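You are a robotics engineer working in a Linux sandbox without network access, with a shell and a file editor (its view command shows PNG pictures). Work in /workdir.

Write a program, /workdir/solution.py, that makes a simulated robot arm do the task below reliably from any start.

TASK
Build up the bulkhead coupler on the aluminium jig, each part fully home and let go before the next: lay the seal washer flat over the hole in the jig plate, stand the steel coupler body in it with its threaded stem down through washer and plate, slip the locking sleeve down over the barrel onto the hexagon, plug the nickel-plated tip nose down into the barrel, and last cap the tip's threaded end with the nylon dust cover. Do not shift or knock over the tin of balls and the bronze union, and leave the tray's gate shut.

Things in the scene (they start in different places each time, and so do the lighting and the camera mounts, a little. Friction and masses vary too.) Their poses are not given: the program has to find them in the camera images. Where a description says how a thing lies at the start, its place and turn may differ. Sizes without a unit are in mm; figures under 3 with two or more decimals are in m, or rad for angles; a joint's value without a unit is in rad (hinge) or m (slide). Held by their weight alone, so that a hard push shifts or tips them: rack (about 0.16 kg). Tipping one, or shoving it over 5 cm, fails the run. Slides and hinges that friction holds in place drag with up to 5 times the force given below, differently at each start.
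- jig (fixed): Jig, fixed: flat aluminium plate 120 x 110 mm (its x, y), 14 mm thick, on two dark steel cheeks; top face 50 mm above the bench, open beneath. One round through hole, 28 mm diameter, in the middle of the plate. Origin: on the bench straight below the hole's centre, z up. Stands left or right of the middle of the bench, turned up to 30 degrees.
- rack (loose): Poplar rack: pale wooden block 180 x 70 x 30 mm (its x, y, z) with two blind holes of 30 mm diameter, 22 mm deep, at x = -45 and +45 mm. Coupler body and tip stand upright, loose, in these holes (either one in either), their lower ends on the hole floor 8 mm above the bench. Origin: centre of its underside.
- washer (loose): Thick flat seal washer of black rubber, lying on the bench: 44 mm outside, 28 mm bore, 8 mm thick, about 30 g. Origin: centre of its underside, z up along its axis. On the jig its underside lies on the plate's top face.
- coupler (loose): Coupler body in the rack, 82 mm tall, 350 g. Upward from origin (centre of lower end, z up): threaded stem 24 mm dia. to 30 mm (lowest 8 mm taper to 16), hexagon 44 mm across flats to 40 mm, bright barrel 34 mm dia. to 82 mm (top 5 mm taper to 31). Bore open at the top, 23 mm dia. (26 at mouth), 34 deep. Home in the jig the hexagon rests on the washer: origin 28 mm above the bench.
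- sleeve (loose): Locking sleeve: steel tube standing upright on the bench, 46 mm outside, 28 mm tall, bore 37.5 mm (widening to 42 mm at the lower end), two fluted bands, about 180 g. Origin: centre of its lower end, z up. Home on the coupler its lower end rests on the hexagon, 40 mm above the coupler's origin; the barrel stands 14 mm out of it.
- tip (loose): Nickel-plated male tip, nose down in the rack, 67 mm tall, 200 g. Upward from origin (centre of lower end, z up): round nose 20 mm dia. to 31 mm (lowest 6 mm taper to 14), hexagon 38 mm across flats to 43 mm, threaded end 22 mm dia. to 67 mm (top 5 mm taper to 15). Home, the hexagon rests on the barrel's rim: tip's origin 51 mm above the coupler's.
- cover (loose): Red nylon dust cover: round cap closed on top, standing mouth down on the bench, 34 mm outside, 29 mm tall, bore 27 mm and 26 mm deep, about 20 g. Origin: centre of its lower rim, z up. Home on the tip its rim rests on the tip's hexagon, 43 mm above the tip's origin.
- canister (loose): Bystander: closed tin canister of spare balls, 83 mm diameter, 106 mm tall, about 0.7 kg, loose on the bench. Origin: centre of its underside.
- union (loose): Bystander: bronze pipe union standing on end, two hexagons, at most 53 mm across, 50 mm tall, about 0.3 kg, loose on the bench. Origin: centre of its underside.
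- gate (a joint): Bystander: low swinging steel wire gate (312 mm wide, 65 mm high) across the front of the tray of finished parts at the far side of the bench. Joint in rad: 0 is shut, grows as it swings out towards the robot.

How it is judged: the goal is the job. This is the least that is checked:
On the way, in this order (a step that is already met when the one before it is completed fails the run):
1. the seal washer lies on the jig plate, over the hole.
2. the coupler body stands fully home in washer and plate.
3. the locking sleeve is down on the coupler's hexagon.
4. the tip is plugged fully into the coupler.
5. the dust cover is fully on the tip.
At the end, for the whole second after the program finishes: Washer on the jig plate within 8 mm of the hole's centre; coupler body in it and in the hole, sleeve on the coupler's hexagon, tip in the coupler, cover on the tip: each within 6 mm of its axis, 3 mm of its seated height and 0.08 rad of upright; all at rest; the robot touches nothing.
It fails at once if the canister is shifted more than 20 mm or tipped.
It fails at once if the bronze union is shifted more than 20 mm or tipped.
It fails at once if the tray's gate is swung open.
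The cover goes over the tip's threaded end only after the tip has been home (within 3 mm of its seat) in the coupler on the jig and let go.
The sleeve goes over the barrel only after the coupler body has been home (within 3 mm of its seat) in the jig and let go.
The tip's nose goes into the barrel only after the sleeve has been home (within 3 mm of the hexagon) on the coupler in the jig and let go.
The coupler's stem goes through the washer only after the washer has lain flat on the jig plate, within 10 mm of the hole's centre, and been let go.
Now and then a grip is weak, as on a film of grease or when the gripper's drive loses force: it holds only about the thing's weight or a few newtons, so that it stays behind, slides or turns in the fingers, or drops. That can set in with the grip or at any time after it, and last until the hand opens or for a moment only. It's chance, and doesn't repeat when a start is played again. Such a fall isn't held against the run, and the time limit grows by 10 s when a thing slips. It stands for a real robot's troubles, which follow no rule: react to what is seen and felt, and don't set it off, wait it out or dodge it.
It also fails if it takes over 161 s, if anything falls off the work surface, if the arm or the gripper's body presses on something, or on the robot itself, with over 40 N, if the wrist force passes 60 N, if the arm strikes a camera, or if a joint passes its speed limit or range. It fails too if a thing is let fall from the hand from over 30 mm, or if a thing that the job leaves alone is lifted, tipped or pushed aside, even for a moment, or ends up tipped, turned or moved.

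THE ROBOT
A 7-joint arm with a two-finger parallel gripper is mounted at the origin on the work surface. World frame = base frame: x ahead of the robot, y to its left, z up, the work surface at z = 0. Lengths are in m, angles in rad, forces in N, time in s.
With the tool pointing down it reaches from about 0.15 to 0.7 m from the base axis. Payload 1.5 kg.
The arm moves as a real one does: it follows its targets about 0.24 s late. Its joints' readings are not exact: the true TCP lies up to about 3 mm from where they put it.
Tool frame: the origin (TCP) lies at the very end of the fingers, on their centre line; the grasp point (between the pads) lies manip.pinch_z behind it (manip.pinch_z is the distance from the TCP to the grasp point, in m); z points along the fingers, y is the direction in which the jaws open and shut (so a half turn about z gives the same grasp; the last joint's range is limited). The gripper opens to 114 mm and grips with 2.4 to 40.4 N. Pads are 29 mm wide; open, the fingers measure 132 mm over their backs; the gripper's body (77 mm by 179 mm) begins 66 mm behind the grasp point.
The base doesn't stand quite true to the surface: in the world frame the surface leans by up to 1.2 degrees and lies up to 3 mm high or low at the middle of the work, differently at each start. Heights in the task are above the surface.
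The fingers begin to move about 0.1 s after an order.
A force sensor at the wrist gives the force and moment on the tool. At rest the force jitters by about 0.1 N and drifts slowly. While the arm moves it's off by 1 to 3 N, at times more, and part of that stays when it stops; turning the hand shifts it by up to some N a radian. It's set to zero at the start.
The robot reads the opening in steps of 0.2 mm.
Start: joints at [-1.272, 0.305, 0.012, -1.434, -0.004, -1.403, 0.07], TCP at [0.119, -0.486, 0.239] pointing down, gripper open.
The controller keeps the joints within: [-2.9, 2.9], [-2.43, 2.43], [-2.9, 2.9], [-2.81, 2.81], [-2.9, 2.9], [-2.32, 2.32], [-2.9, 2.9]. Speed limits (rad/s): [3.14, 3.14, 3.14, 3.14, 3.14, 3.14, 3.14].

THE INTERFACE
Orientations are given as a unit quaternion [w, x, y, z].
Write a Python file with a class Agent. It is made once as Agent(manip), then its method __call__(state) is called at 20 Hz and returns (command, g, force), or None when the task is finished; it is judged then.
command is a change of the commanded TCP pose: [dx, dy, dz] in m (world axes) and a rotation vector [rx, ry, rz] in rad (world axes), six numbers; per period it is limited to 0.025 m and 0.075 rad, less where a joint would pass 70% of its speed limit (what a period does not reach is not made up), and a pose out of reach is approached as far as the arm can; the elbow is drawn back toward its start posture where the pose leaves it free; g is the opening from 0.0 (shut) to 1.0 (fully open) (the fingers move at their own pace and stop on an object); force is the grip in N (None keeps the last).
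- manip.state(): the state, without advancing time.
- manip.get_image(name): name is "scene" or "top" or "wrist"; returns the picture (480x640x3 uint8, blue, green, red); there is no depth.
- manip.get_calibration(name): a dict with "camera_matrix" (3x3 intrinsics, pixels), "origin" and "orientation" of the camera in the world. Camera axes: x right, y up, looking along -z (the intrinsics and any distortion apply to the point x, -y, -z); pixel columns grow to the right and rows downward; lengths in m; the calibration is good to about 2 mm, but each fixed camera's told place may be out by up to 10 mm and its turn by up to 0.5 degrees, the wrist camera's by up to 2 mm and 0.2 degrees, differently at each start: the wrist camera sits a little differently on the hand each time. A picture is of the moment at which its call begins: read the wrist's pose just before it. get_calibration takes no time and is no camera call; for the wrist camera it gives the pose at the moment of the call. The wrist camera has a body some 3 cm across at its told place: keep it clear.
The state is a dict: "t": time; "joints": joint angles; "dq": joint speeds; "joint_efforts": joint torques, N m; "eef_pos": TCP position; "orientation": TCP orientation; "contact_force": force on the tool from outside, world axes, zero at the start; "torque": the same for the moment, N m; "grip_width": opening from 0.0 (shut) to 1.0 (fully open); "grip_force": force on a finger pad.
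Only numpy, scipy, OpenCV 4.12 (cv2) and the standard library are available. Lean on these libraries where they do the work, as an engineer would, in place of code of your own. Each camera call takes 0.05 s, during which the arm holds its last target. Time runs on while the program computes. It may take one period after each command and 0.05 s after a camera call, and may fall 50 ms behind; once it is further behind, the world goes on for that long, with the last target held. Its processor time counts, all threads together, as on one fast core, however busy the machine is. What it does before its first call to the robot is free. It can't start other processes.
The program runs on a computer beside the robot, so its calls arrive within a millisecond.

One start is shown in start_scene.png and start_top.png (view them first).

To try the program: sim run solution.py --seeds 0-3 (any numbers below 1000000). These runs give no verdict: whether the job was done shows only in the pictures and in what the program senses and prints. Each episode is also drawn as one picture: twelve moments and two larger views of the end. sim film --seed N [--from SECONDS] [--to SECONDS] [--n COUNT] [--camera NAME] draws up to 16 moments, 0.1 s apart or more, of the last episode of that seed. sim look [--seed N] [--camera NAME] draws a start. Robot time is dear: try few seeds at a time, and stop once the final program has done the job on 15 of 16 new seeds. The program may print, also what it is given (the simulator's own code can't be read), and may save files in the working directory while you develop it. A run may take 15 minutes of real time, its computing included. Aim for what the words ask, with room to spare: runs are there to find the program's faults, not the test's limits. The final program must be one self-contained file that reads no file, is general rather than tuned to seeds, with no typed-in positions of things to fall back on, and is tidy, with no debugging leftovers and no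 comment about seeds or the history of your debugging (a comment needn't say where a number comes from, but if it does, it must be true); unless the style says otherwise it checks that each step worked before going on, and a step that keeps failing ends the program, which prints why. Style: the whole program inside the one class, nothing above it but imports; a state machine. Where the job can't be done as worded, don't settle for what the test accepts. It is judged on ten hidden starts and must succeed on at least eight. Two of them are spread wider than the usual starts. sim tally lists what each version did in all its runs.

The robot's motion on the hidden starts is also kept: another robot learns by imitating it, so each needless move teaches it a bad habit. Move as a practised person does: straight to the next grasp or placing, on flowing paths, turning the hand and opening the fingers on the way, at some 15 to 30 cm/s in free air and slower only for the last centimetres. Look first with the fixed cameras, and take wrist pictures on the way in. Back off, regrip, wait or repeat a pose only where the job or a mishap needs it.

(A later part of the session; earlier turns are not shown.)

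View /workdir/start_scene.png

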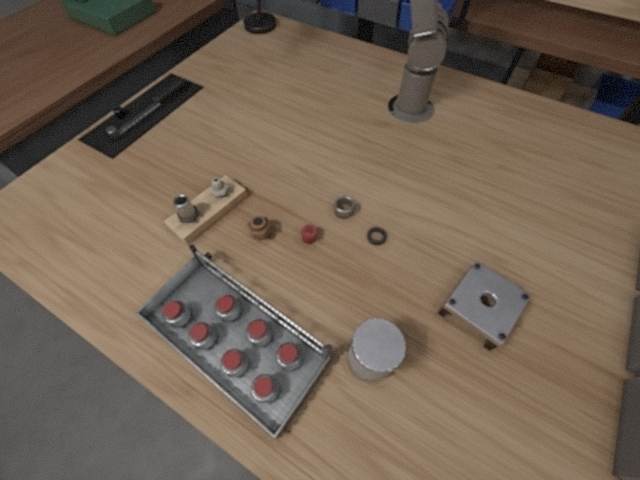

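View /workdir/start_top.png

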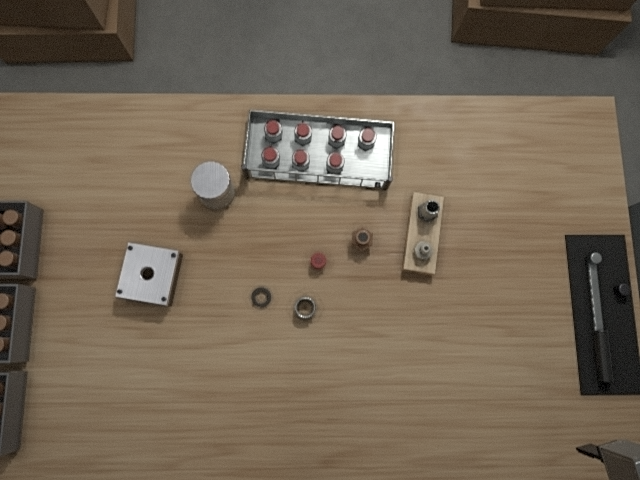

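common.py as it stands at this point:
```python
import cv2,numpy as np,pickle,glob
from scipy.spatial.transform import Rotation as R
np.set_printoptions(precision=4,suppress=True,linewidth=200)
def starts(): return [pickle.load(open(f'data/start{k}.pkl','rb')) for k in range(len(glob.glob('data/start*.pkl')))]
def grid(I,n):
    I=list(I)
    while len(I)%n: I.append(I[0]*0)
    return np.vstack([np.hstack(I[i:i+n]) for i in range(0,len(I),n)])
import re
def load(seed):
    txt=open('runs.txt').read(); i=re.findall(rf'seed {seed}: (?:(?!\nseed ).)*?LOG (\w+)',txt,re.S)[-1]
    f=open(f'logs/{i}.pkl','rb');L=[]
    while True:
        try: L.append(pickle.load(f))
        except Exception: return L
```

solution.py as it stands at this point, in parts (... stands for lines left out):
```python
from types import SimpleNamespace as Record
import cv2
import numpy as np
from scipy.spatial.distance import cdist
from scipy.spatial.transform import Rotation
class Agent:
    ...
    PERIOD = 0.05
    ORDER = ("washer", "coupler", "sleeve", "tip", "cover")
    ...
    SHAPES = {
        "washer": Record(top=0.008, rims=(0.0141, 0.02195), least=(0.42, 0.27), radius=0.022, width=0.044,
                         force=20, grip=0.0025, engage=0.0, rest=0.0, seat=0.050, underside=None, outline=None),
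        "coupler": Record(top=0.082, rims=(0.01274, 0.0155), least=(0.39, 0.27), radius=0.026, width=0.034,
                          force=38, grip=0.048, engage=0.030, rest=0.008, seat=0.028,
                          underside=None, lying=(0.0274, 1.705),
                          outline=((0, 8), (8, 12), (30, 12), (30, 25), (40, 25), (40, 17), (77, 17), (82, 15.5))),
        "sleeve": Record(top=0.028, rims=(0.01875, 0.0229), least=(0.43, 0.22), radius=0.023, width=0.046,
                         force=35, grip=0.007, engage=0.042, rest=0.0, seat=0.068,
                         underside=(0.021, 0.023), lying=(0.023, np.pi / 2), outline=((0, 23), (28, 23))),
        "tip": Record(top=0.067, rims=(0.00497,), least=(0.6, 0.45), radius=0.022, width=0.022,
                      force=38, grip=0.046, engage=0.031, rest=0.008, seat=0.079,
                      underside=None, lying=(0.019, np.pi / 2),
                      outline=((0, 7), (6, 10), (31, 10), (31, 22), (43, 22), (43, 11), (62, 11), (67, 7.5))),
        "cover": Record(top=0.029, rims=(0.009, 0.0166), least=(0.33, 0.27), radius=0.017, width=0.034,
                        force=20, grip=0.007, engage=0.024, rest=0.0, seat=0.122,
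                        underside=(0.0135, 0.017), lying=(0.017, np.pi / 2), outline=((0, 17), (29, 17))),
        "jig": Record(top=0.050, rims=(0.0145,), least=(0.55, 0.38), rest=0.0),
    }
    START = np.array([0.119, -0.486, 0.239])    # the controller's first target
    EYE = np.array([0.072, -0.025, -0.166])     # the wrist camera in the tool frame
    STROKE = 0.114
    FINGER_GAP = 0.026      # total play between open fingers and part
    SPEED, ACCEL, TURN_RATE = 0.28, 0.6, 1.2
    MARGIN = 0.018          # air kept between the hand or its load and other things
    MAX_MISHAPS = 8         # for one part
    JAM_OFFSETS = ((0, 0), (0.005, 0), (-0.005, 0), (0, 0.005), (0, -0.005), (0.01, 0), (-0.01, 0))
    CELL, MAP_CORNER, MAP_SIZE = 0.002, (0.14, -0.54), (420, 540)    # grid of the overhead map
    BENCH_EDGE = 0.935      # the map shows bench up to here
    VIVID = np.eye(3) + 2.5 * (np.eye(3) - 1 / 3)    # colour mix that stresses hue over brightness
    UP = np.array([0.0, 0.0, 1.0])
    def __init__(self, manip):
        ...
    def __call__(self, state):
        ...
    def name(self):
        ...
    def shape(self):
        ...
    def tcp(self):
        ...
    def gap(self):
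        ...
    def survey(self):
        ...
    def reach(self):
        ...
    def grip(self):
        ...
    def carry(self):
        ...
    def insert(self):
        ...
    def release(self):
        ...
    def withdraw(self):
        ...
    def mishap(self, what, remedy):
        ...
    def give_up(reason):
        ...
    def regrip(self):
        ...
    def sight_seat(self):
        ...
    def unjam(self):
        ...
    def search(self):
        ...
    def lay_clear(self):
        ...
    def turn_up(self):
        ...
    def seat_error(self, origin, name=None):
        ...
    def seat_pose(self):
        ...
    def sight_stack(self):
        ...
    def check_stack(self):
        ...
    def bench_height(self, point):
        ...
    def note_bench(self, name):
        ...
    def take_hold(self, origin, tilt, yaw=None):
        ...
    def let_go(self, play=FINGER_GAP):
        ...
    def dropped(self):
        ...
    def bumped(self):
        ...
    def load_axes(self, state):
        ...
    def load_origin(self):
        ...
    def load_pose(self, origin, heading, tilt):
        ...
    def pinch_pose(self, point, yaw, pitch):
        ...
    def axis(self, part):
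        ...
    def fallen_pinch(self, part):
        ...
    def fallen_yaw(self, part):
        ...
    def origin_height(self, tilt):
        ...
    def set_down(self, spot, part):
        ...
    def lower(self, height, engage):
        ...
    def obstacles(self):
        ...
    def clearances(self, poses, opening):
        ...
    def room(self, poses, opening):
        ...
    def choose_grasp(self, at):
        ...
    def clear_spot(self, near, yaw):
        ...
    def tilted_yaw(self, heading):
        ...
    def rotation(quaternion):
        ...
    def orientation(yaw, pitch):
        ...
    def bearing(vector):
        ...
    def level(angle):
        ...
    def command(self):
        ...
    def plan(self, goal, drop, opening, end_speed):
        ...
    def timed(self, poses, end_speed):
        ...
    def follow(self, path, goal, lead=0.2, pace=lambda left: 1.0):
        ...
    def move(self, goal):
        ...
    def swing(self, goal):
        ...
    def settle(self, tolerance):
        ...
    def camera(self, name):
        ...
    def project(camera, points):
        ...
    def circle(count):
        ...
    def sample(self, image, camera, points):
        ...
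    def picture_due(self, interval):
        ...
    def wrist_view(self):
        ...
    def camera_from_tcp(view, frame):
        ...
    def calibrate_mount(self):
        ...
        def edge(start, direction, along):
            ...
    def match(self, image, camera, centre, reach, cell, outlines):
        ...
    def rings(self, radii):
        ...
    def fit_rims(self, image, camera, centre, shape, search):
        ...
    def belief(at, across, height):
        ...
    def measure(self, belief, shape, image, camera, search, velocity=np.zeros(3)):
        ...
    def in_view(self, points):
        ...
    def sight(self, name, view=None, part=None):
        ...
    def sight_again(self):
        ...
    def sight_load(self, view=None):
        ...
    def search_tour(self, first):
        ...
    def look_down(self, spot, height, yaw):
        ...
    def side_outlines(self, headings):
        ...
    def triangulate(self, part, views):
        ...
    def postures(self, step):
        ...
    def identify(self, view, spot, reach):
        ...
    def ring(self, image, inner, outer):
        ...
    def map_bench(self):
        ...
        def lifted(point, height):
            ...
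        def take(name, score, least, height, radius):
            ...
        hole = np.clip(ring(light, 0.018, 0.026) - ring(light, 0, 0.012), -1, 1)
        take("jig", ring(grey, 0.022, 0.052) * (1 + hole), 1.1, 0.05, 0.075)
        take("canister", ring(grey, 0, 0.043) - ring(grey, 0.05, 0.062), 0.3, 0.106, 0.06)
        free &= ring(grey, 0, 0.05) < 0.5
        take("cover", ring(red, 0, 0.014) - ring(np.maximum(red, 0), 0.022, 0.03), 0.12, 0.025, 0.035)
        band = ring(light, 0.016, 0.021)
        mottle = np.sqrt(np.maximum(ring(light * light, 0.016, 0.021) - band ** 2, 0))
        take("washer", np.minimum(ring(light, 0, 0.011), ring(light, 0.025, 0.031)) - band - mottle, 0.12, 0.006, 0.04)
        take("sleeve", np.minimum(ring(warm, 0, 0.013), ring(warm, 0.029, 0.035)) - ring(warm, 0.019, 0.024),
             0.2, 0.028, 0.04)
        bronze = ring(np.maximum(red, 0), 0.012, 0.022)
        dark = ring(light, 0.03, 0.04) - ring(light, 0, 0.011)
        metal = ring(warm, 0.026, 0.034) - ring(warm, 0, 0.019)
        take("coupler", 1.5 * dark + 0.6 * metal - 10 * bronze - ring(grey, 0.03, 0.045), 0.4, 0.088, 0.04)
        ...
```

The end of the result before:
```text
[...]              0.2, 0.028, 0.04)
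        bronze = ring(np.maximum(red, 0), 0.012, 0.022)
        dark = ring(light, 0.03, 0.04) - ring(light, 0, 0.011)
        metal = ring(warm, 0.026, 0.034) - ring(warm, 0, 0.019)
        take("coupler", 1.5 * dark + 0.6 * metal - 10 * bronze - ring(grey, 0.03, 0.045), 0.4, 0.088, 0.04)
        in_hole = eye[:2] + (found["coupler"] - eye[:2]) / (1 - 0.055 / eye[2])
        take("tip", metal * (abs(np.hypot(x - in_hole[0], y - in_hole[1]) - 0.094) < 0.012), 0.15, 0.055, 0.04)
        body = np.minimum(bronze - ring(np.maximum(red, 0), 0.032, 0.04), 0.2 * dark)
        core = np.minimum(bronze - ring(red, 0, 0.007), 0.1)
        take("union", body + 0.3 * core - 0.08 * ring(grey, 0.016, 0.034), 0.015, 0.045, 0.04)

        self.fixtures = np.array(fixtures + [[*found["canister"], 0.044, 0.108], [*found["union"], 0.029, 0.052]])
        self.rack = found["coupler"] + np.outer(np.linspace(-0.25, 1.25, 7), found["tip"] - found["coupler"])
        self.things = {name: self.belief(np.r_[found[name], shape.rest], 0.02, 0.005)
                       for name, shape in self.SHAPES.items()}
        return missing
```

```bash
cd /workdir && sed -i 's/- band - mottle, 0.12, 0.006/- band - mottle, 0.08, 0.006/' solution.py hooks.py && md5sum solution.py && sim run solution.py --seeds 100-103 | tee -a final.txt | sed 's/(forces smoothed.*limit)//'; sim run solution.py --seeds 104-107 | tee -a final.txt | sed 's/(forces smoothed.*limit)//'
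```

```text
b7291605c9c8875b24e230ff9b48b1d5  solution.py
seed 100: ran (40.74 s, 0.29 s of it while the program computed)
  peaks : {'wrist_N': 8.76, 'joint_speed': 0.54}
  printed:
    all five parts are home
seed 101: ran (45.25 s, 0.3 s of it while the program computed)
  peaks : {'wrist_N': 8.61, 'joint_speed': 0.27}
  printed:
    5.0 s: the washer slipped at the lift
    13.5 s: the coupler slipped at the lift
    22.6 s: the sleeve slipped at the lift
    all five parts are home
seed 102: ran (40.37 s, 0.27 s of it while the program computed)
  peaks : {'wrist_N': 10.0, 'joint_speed': 0.29}
  printed:
    all five parts are home
seed 103: ran (47.78 s, 0.28 s of it while the program computed)
  peaks : {'wrist_N': 9.24, 'joint_speed': 0.25}
  printed:
    all five parts are home
seed 100 drawn, picture: /workdir/pics/film_71_100.png
seed 101 drawn, picture: /workdir/pics/film_71_101.png
seed 102 drawn, picture: /workdir/pics/film_71_102.png
seed 103 drawn, picture: /workdir/pics/film_71_103.png
4 run
seed 104: ran (46.21 s, 0.31 s of it while the program computed)
  peaks : {'wrist_N': 8.0, 'joint_speed': 0.31}
  printed:
    all five parts are home
seed 105: ran (50.67 s, 0.32 s of it while the program computed)
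  peaks : {'wrist_N': 7.36, 'joint_speed': 0.32}
  printed:
    22.5 s: the sleeve slipped at the lift
    33.2 s: the tip slipped at the lift
    all five parts are home
seed 106: ran (43.08 s, 0.28 s of it while the program computed)
  peaks : {'wrist_N': 6.96, 'joint_speed': 0.27}
  printed:
    all five parts are home
seed 107: ran (42.77 s, 0.32 s of it while the program computed)
  peaks : {'wrist_N': 10.08, 'joint_speed': 0.3}
  printed:
    all five parts are home
seed 104 drawn, picture: /workdir/pics/film_75_104.png
seed 105 drawn, picture: /workdir/pics/film_75_105.png
seed 106 drawn, picture: /workdir/pics/film_75_106.png
seed 107 drawn, picture: /workdir/pics/film_75_107.png
4 run
```

```bash
cd /workdir && sim run solution.py --seeds 108-111 | tee -a final.txt | sed 's/(forces smoothed.*limit)//'; sim run solution.py --seeds 112-115 | tee -a final.txt | sed 's/(forces smoothed.*limit)//'; sim tally | tail -12
python3 - <<'E'
from common import *
I=[]
for s in range(100,116):
    im=cv2.imread(sorted(glob.glob(f'pics/film_*_{s}.png'))[-1])
    a=im[675+90:675+330,220:460]; b=cv2.resize(im[450:675,900:1200],(320,240))
    t=np.hstack([a,b]).copy(); cv2.putText(t,str(s),(4,18),0,.6,(0,255,255),2); I.append(t)
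cv2.imwrite('m.png',grid(I,3))
E
```

View /workdir/m.png

```text
seed 108: ran (43.78 s, 0.28 s of it while the program computed)
  peaks : {'wrist_N': 6.7, 'joint_speed': 0.36}
  printed:
    all five parts are home
seed 109: ran (46.07 s, 0.27 s of it while the program computed)
  peaks : {'wrist_N': 6.99, 'joint_speed': 0.51}
  printed:
    all five parts are home
seed 110: ran (47.79 s, 0.29 s of it while the program computed)
  peaks : {'wrist_N': 8.84, 'joint_speed': 0.31}
  printed:
    30.5 s: the tip slipped at the lift
    all five parts are home
seed 111: ran (47.22 s, 0.27 s of it while the program computed)
  peaks : {'wrist_N': 12.16, 'joint_speed': 0.28}
  printed:
    5.0 s: the washer slipped at the lift
    29.8 s: the tip slipped at the lift
    31.2 s: the tip slipped at the lift
    all five parts are home
seed 108 drawn, picture: /workdir/pics/film_79_108.png
seed 109 drawn, picture: /workdir/pics/film_79_109.png
seed 110 drawn, picture: /workdir/pics/film_79_110.png
seed 111 drawn, picture: /workdir/pics/film_79_111.png
4 run
seed 112: ran (45.13 s, 0.28 s of it while the program computed)
  peaks : {'wrist_N': 12.19, 'joint_speed': 0.26}
  printed:
    all five parts are home
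seed 113: ran (46.14 s, 0.29 s of it while the program computed)
  peaks : {'wrist_N': 10.05, 'joint_speed': 0.31}
  printed:
    all five parts are home
seed 114: ran (41.82 s, 0.27 s of it while the program computed)
  peaks : {'wrist_N': 7.41, 'joint_speed': 0.31}
  printed:
    all five parts are home
seed 115: ran (49.33 s, 0.28 s of it while the program computed)
  peaks : {'wrist_N': 14.93, 'joint_speed': 0.24}
  printed:
    41.7 s: the cover slipped at the lift
    all five parts are home
seed 112 drawn, picture: /workdir/pics/film_83_112.png
seed 113 drawn, picture: /workdir/pics/film_83_113.png
seed 114 drawn, picture: /workdir/pics/film_83_114.png
seed 115 drawn, picture: /workdir/pics/film_83_115.png
4 run
version 3, dev.py: 1 runs, on seeds 0; peak wrist force 7 N, highest fall 0 mm, largest shift of a thing to be left alone 3 mm
version 4, dev.py: 4 runs, on seeds 1-4; peak wrist force 9 N, highest fall 0 mm, largest shift of a thing to be left alone 3 mm
version 5, dev.py: 8 runs, on seeds 1-8; peak wrist force 13 N, highest fall 1 mm, largest shift of a thing to be left alone 4 mm
version 6, dev2.py: 3 runs, on seeds 10-12; peak wrist force 22 N, highest fall 121 mm, largest shift of a thing to be left alone 3 mm
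version 7, dev2.py: 2 runs, on seeds 10-11; peak wrist force 14 N, highest fall 93 mm, largest shift of a thing to be left alone 6 mm
version 8, dev2.py: 3 runs, on seeds 10-12; peak wrist force 11 N, highest fall 60 mm, largest shift of a thing to be left alone 4 mm
version 9, dev2.py: 3 runs, on seeds 10-12; peak wrist force 19 N, highest fall 103 mm, largest shift of a thing to be left alone 5 mm
version 10, dev2.py: 2 runs, on seeds 13-14; peak wrist force 9 N, highest fall 133 mm, largest shift of a thing to be left alone 2 mm
version 11, dev2.py: 2 runs, on seeds 15-16; peak wrist force 13 N, highest fall 90 mm, largest shift of a thing to be left alone 1 mm
version 12, dev.py: 8 runs, on seeds 1,8-9,15,17-20; peak wrist force 13 N, highest fall 0 mm, largest shift of a thing to be left alone 4 mm
version 13, dev.py: 6 runs, on seeds 210,217,234-236,246; peak wrist force 13 N, highest fall 0 mm, largest shift of a thing to be left alone 7 mm
version 14, solution.py as it stands: 16 runs, on seeds 100-115; peak wrist force 15 N, highest fall 0 mm, largest shift of a thing to be left alone 6 mm
```

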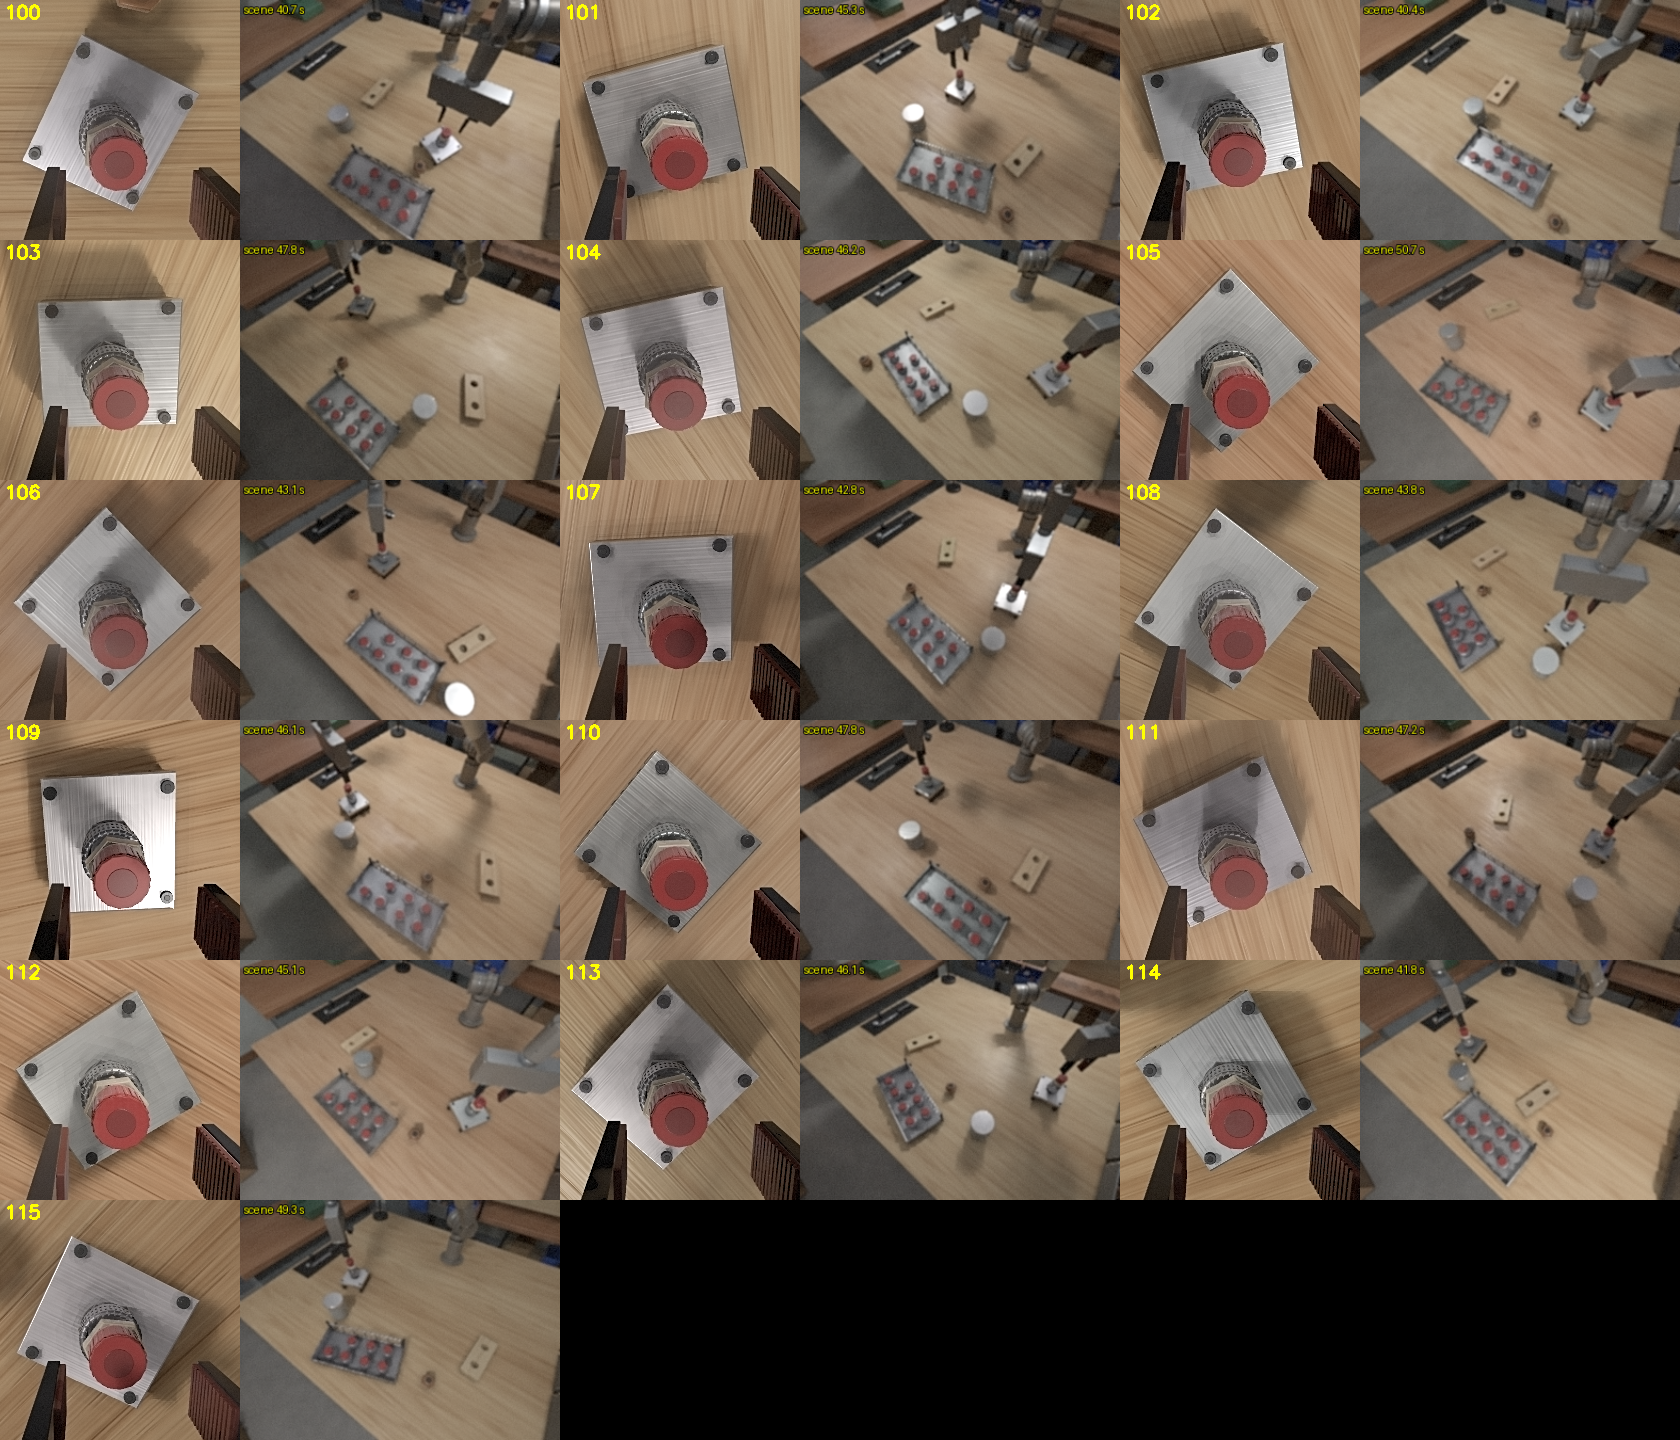

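```bash
cd /workdir && sim film --seed 100 --from 0 --to 40.7 --n 2 --camera top; python3 -c "
import cv2,glob,os
f=max(glob.glob('pics/*'),key=os.path.getmtime);print(f,cv2.imread(f).shape)"
```

```text
picture: /workdir/pics/part_2_100.png
pics/part_2_100.png (450, 1200, 3)
```

```bash
cd /workdir && cat > t7.py <<'E'
from common import *
I=[]
for s in range(100,116):
    im=cv2.imread(sorted(glob.glob(f'pics/film_*_{s}.png'))[-1])
    a=cv2.imread(f'looks/f{s}.png'); a=cv2.resize(a,(600,450),interpolation=cv2.INTER_AREA); b=im[675:1125,600:1200]
    g=lambda i:cv2.cvtColor(i,cv2.COLOR_BGR2GRAY)
    t=np.dstack([g(a),g(a),g(b)])[50:350,70:540].copy(); cv2.putText(t,str(s),(4,18),0,.6,(0,255,255),2); I.append(t)
cv2.imwrite('m.png',grid(I,4))
E
for k in $(seq 100 115); do f=$(sim look --seed $k --camera top | sed 's/picture: //'); cp $f looks/f$k.png; done; python3 t7.py
```

View /workdir/m.png

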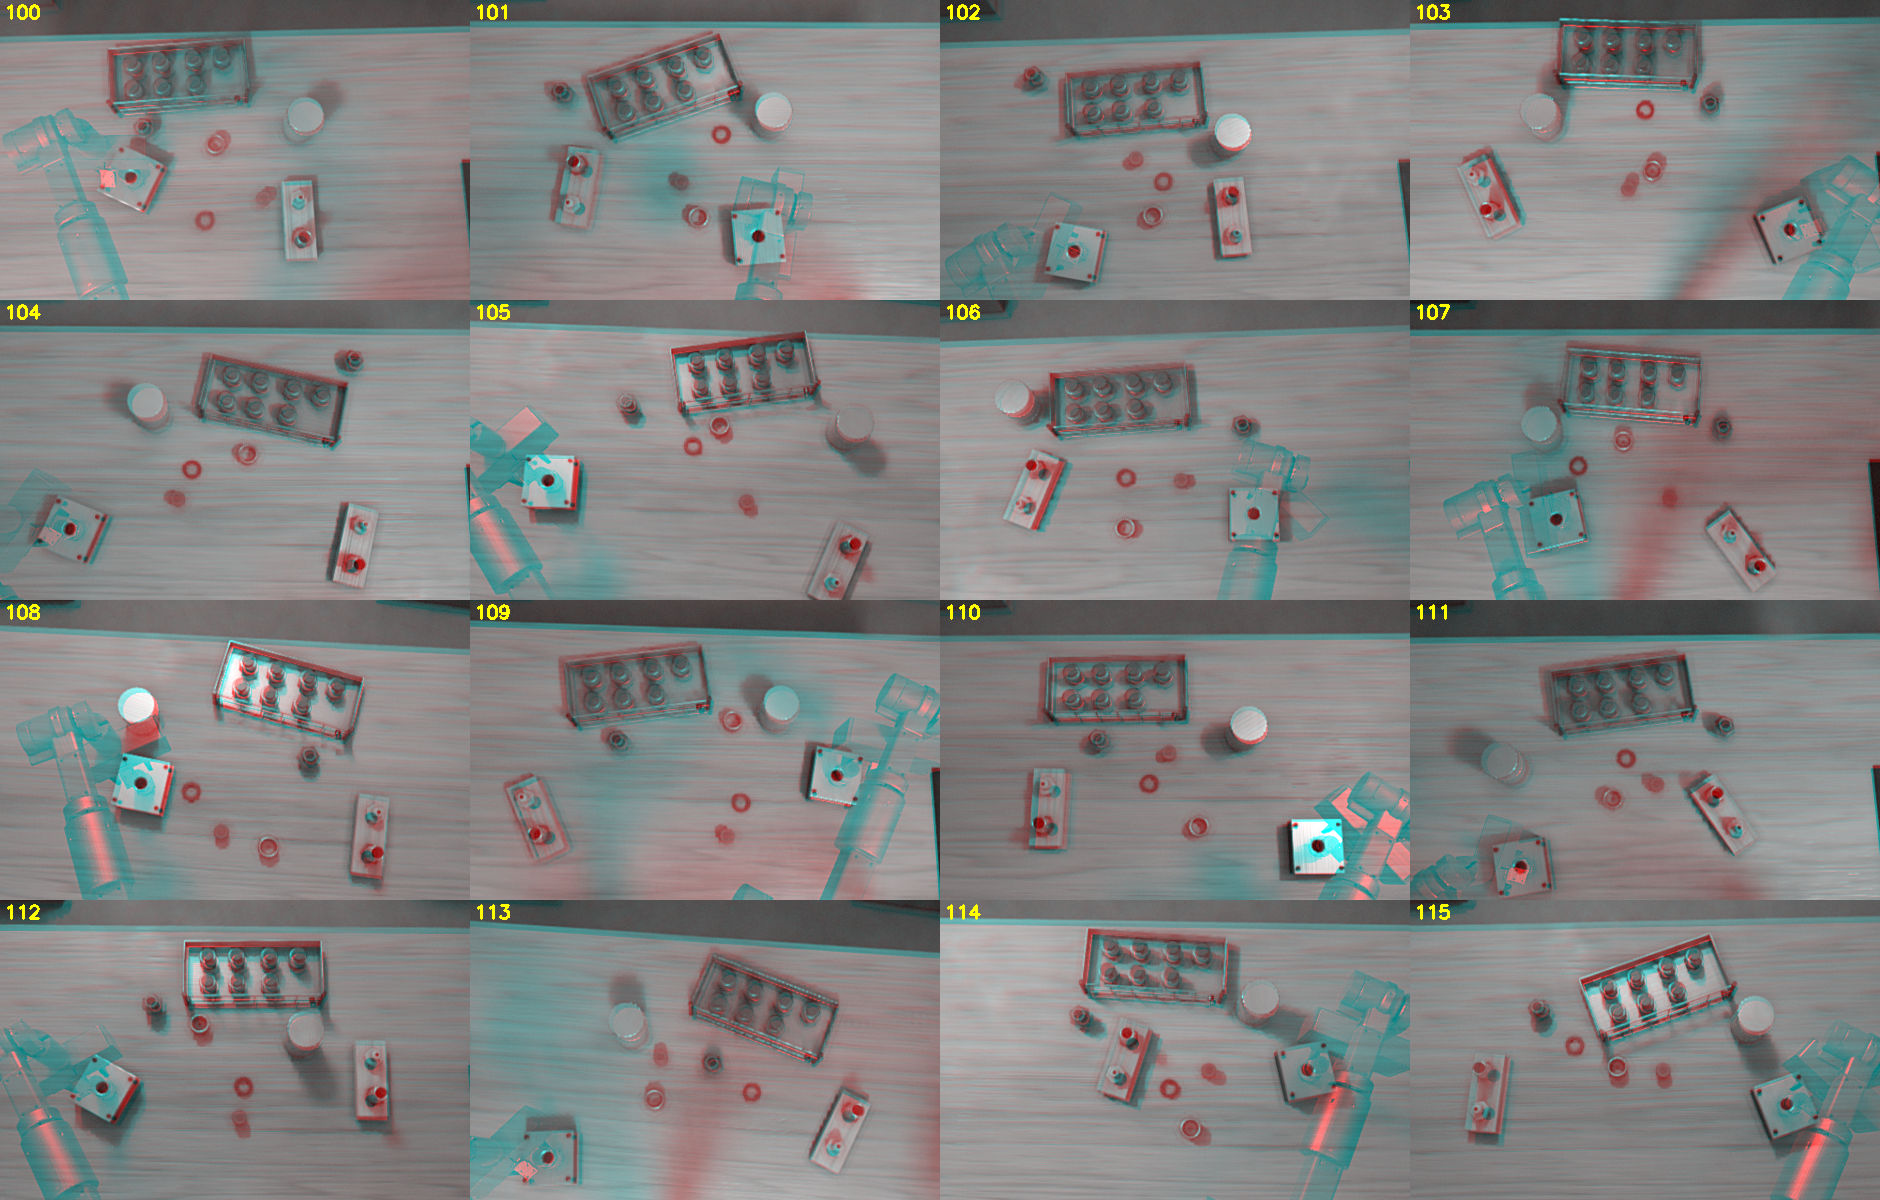

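```bash
cd /workdir && md5sum solution.py && for k in $(seq 100 115); do T=$(grep "seed $k: ran" final.txt | sed 's/.*ran (\([0-9.]*\) s.*/\1/'); f=$(sim film --seed $k --from 0 --to $T --n 2 --camera top | sed 's/picture: //'); cp $f looks/g$k.png; done
cat > t7.py <<'E'
from common import *
I=[]
for s in range(100,116):
    im=cv2.cvtColor(cv2.imread(f'looks/g{s}.png'),cv2.COLOR_BGR2GRAY); a,b=im[:,:600].astype(int),im[:,600:].astype(int)
    t=np.clip(128+3*(b-a),0,255).astype(np.uint8)[50:350,70:540]
    t=np.dstack([t,t,t]).copy(); cv2.putText(t,str(s),(4,18),0,.6,(0,255,255),2); I.append(t)
cv2.imwrite('m.png',grid(I,4))
E
python3 t7.py
```

View /workdir/m.png

```text
b7291605c9c8875b24e230ff9b48b1d5  solution.py
```

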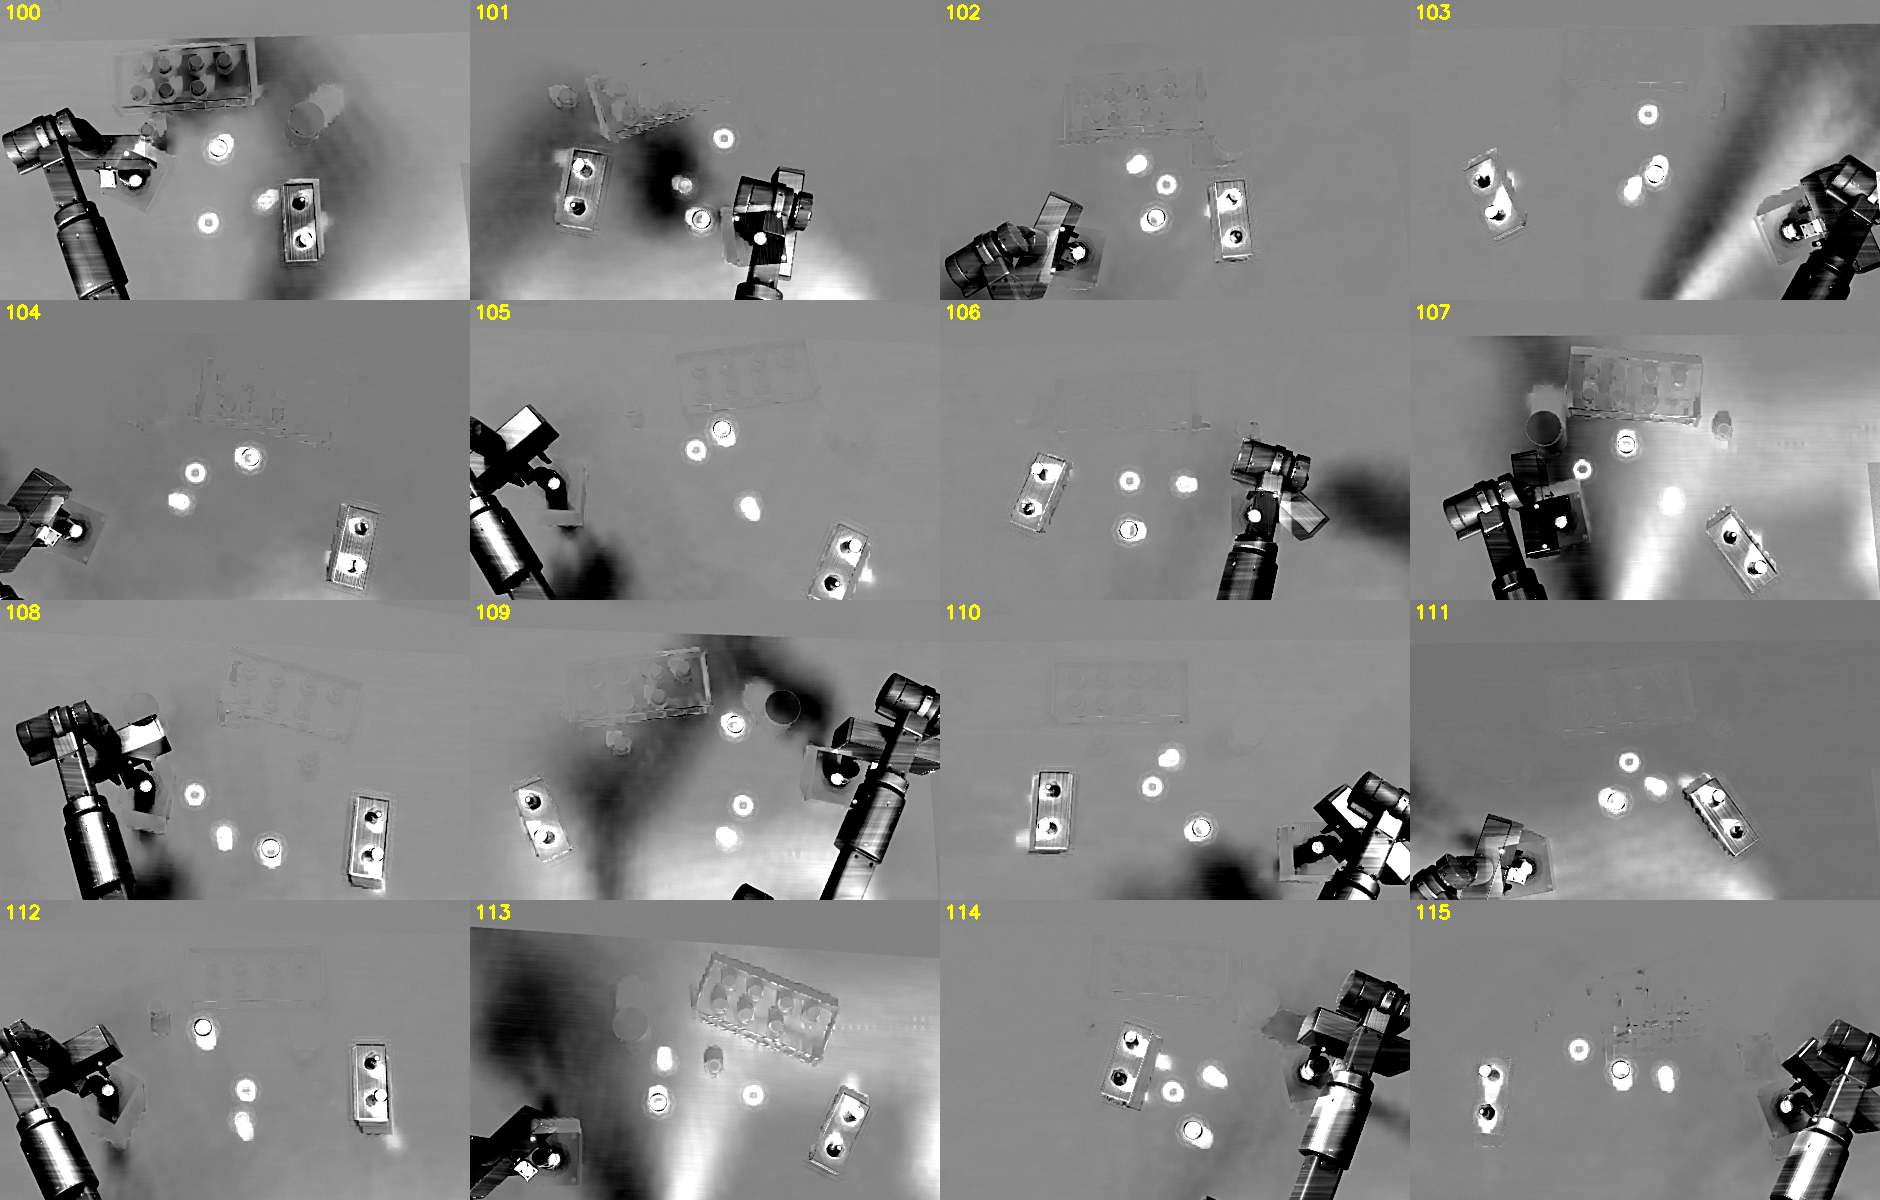

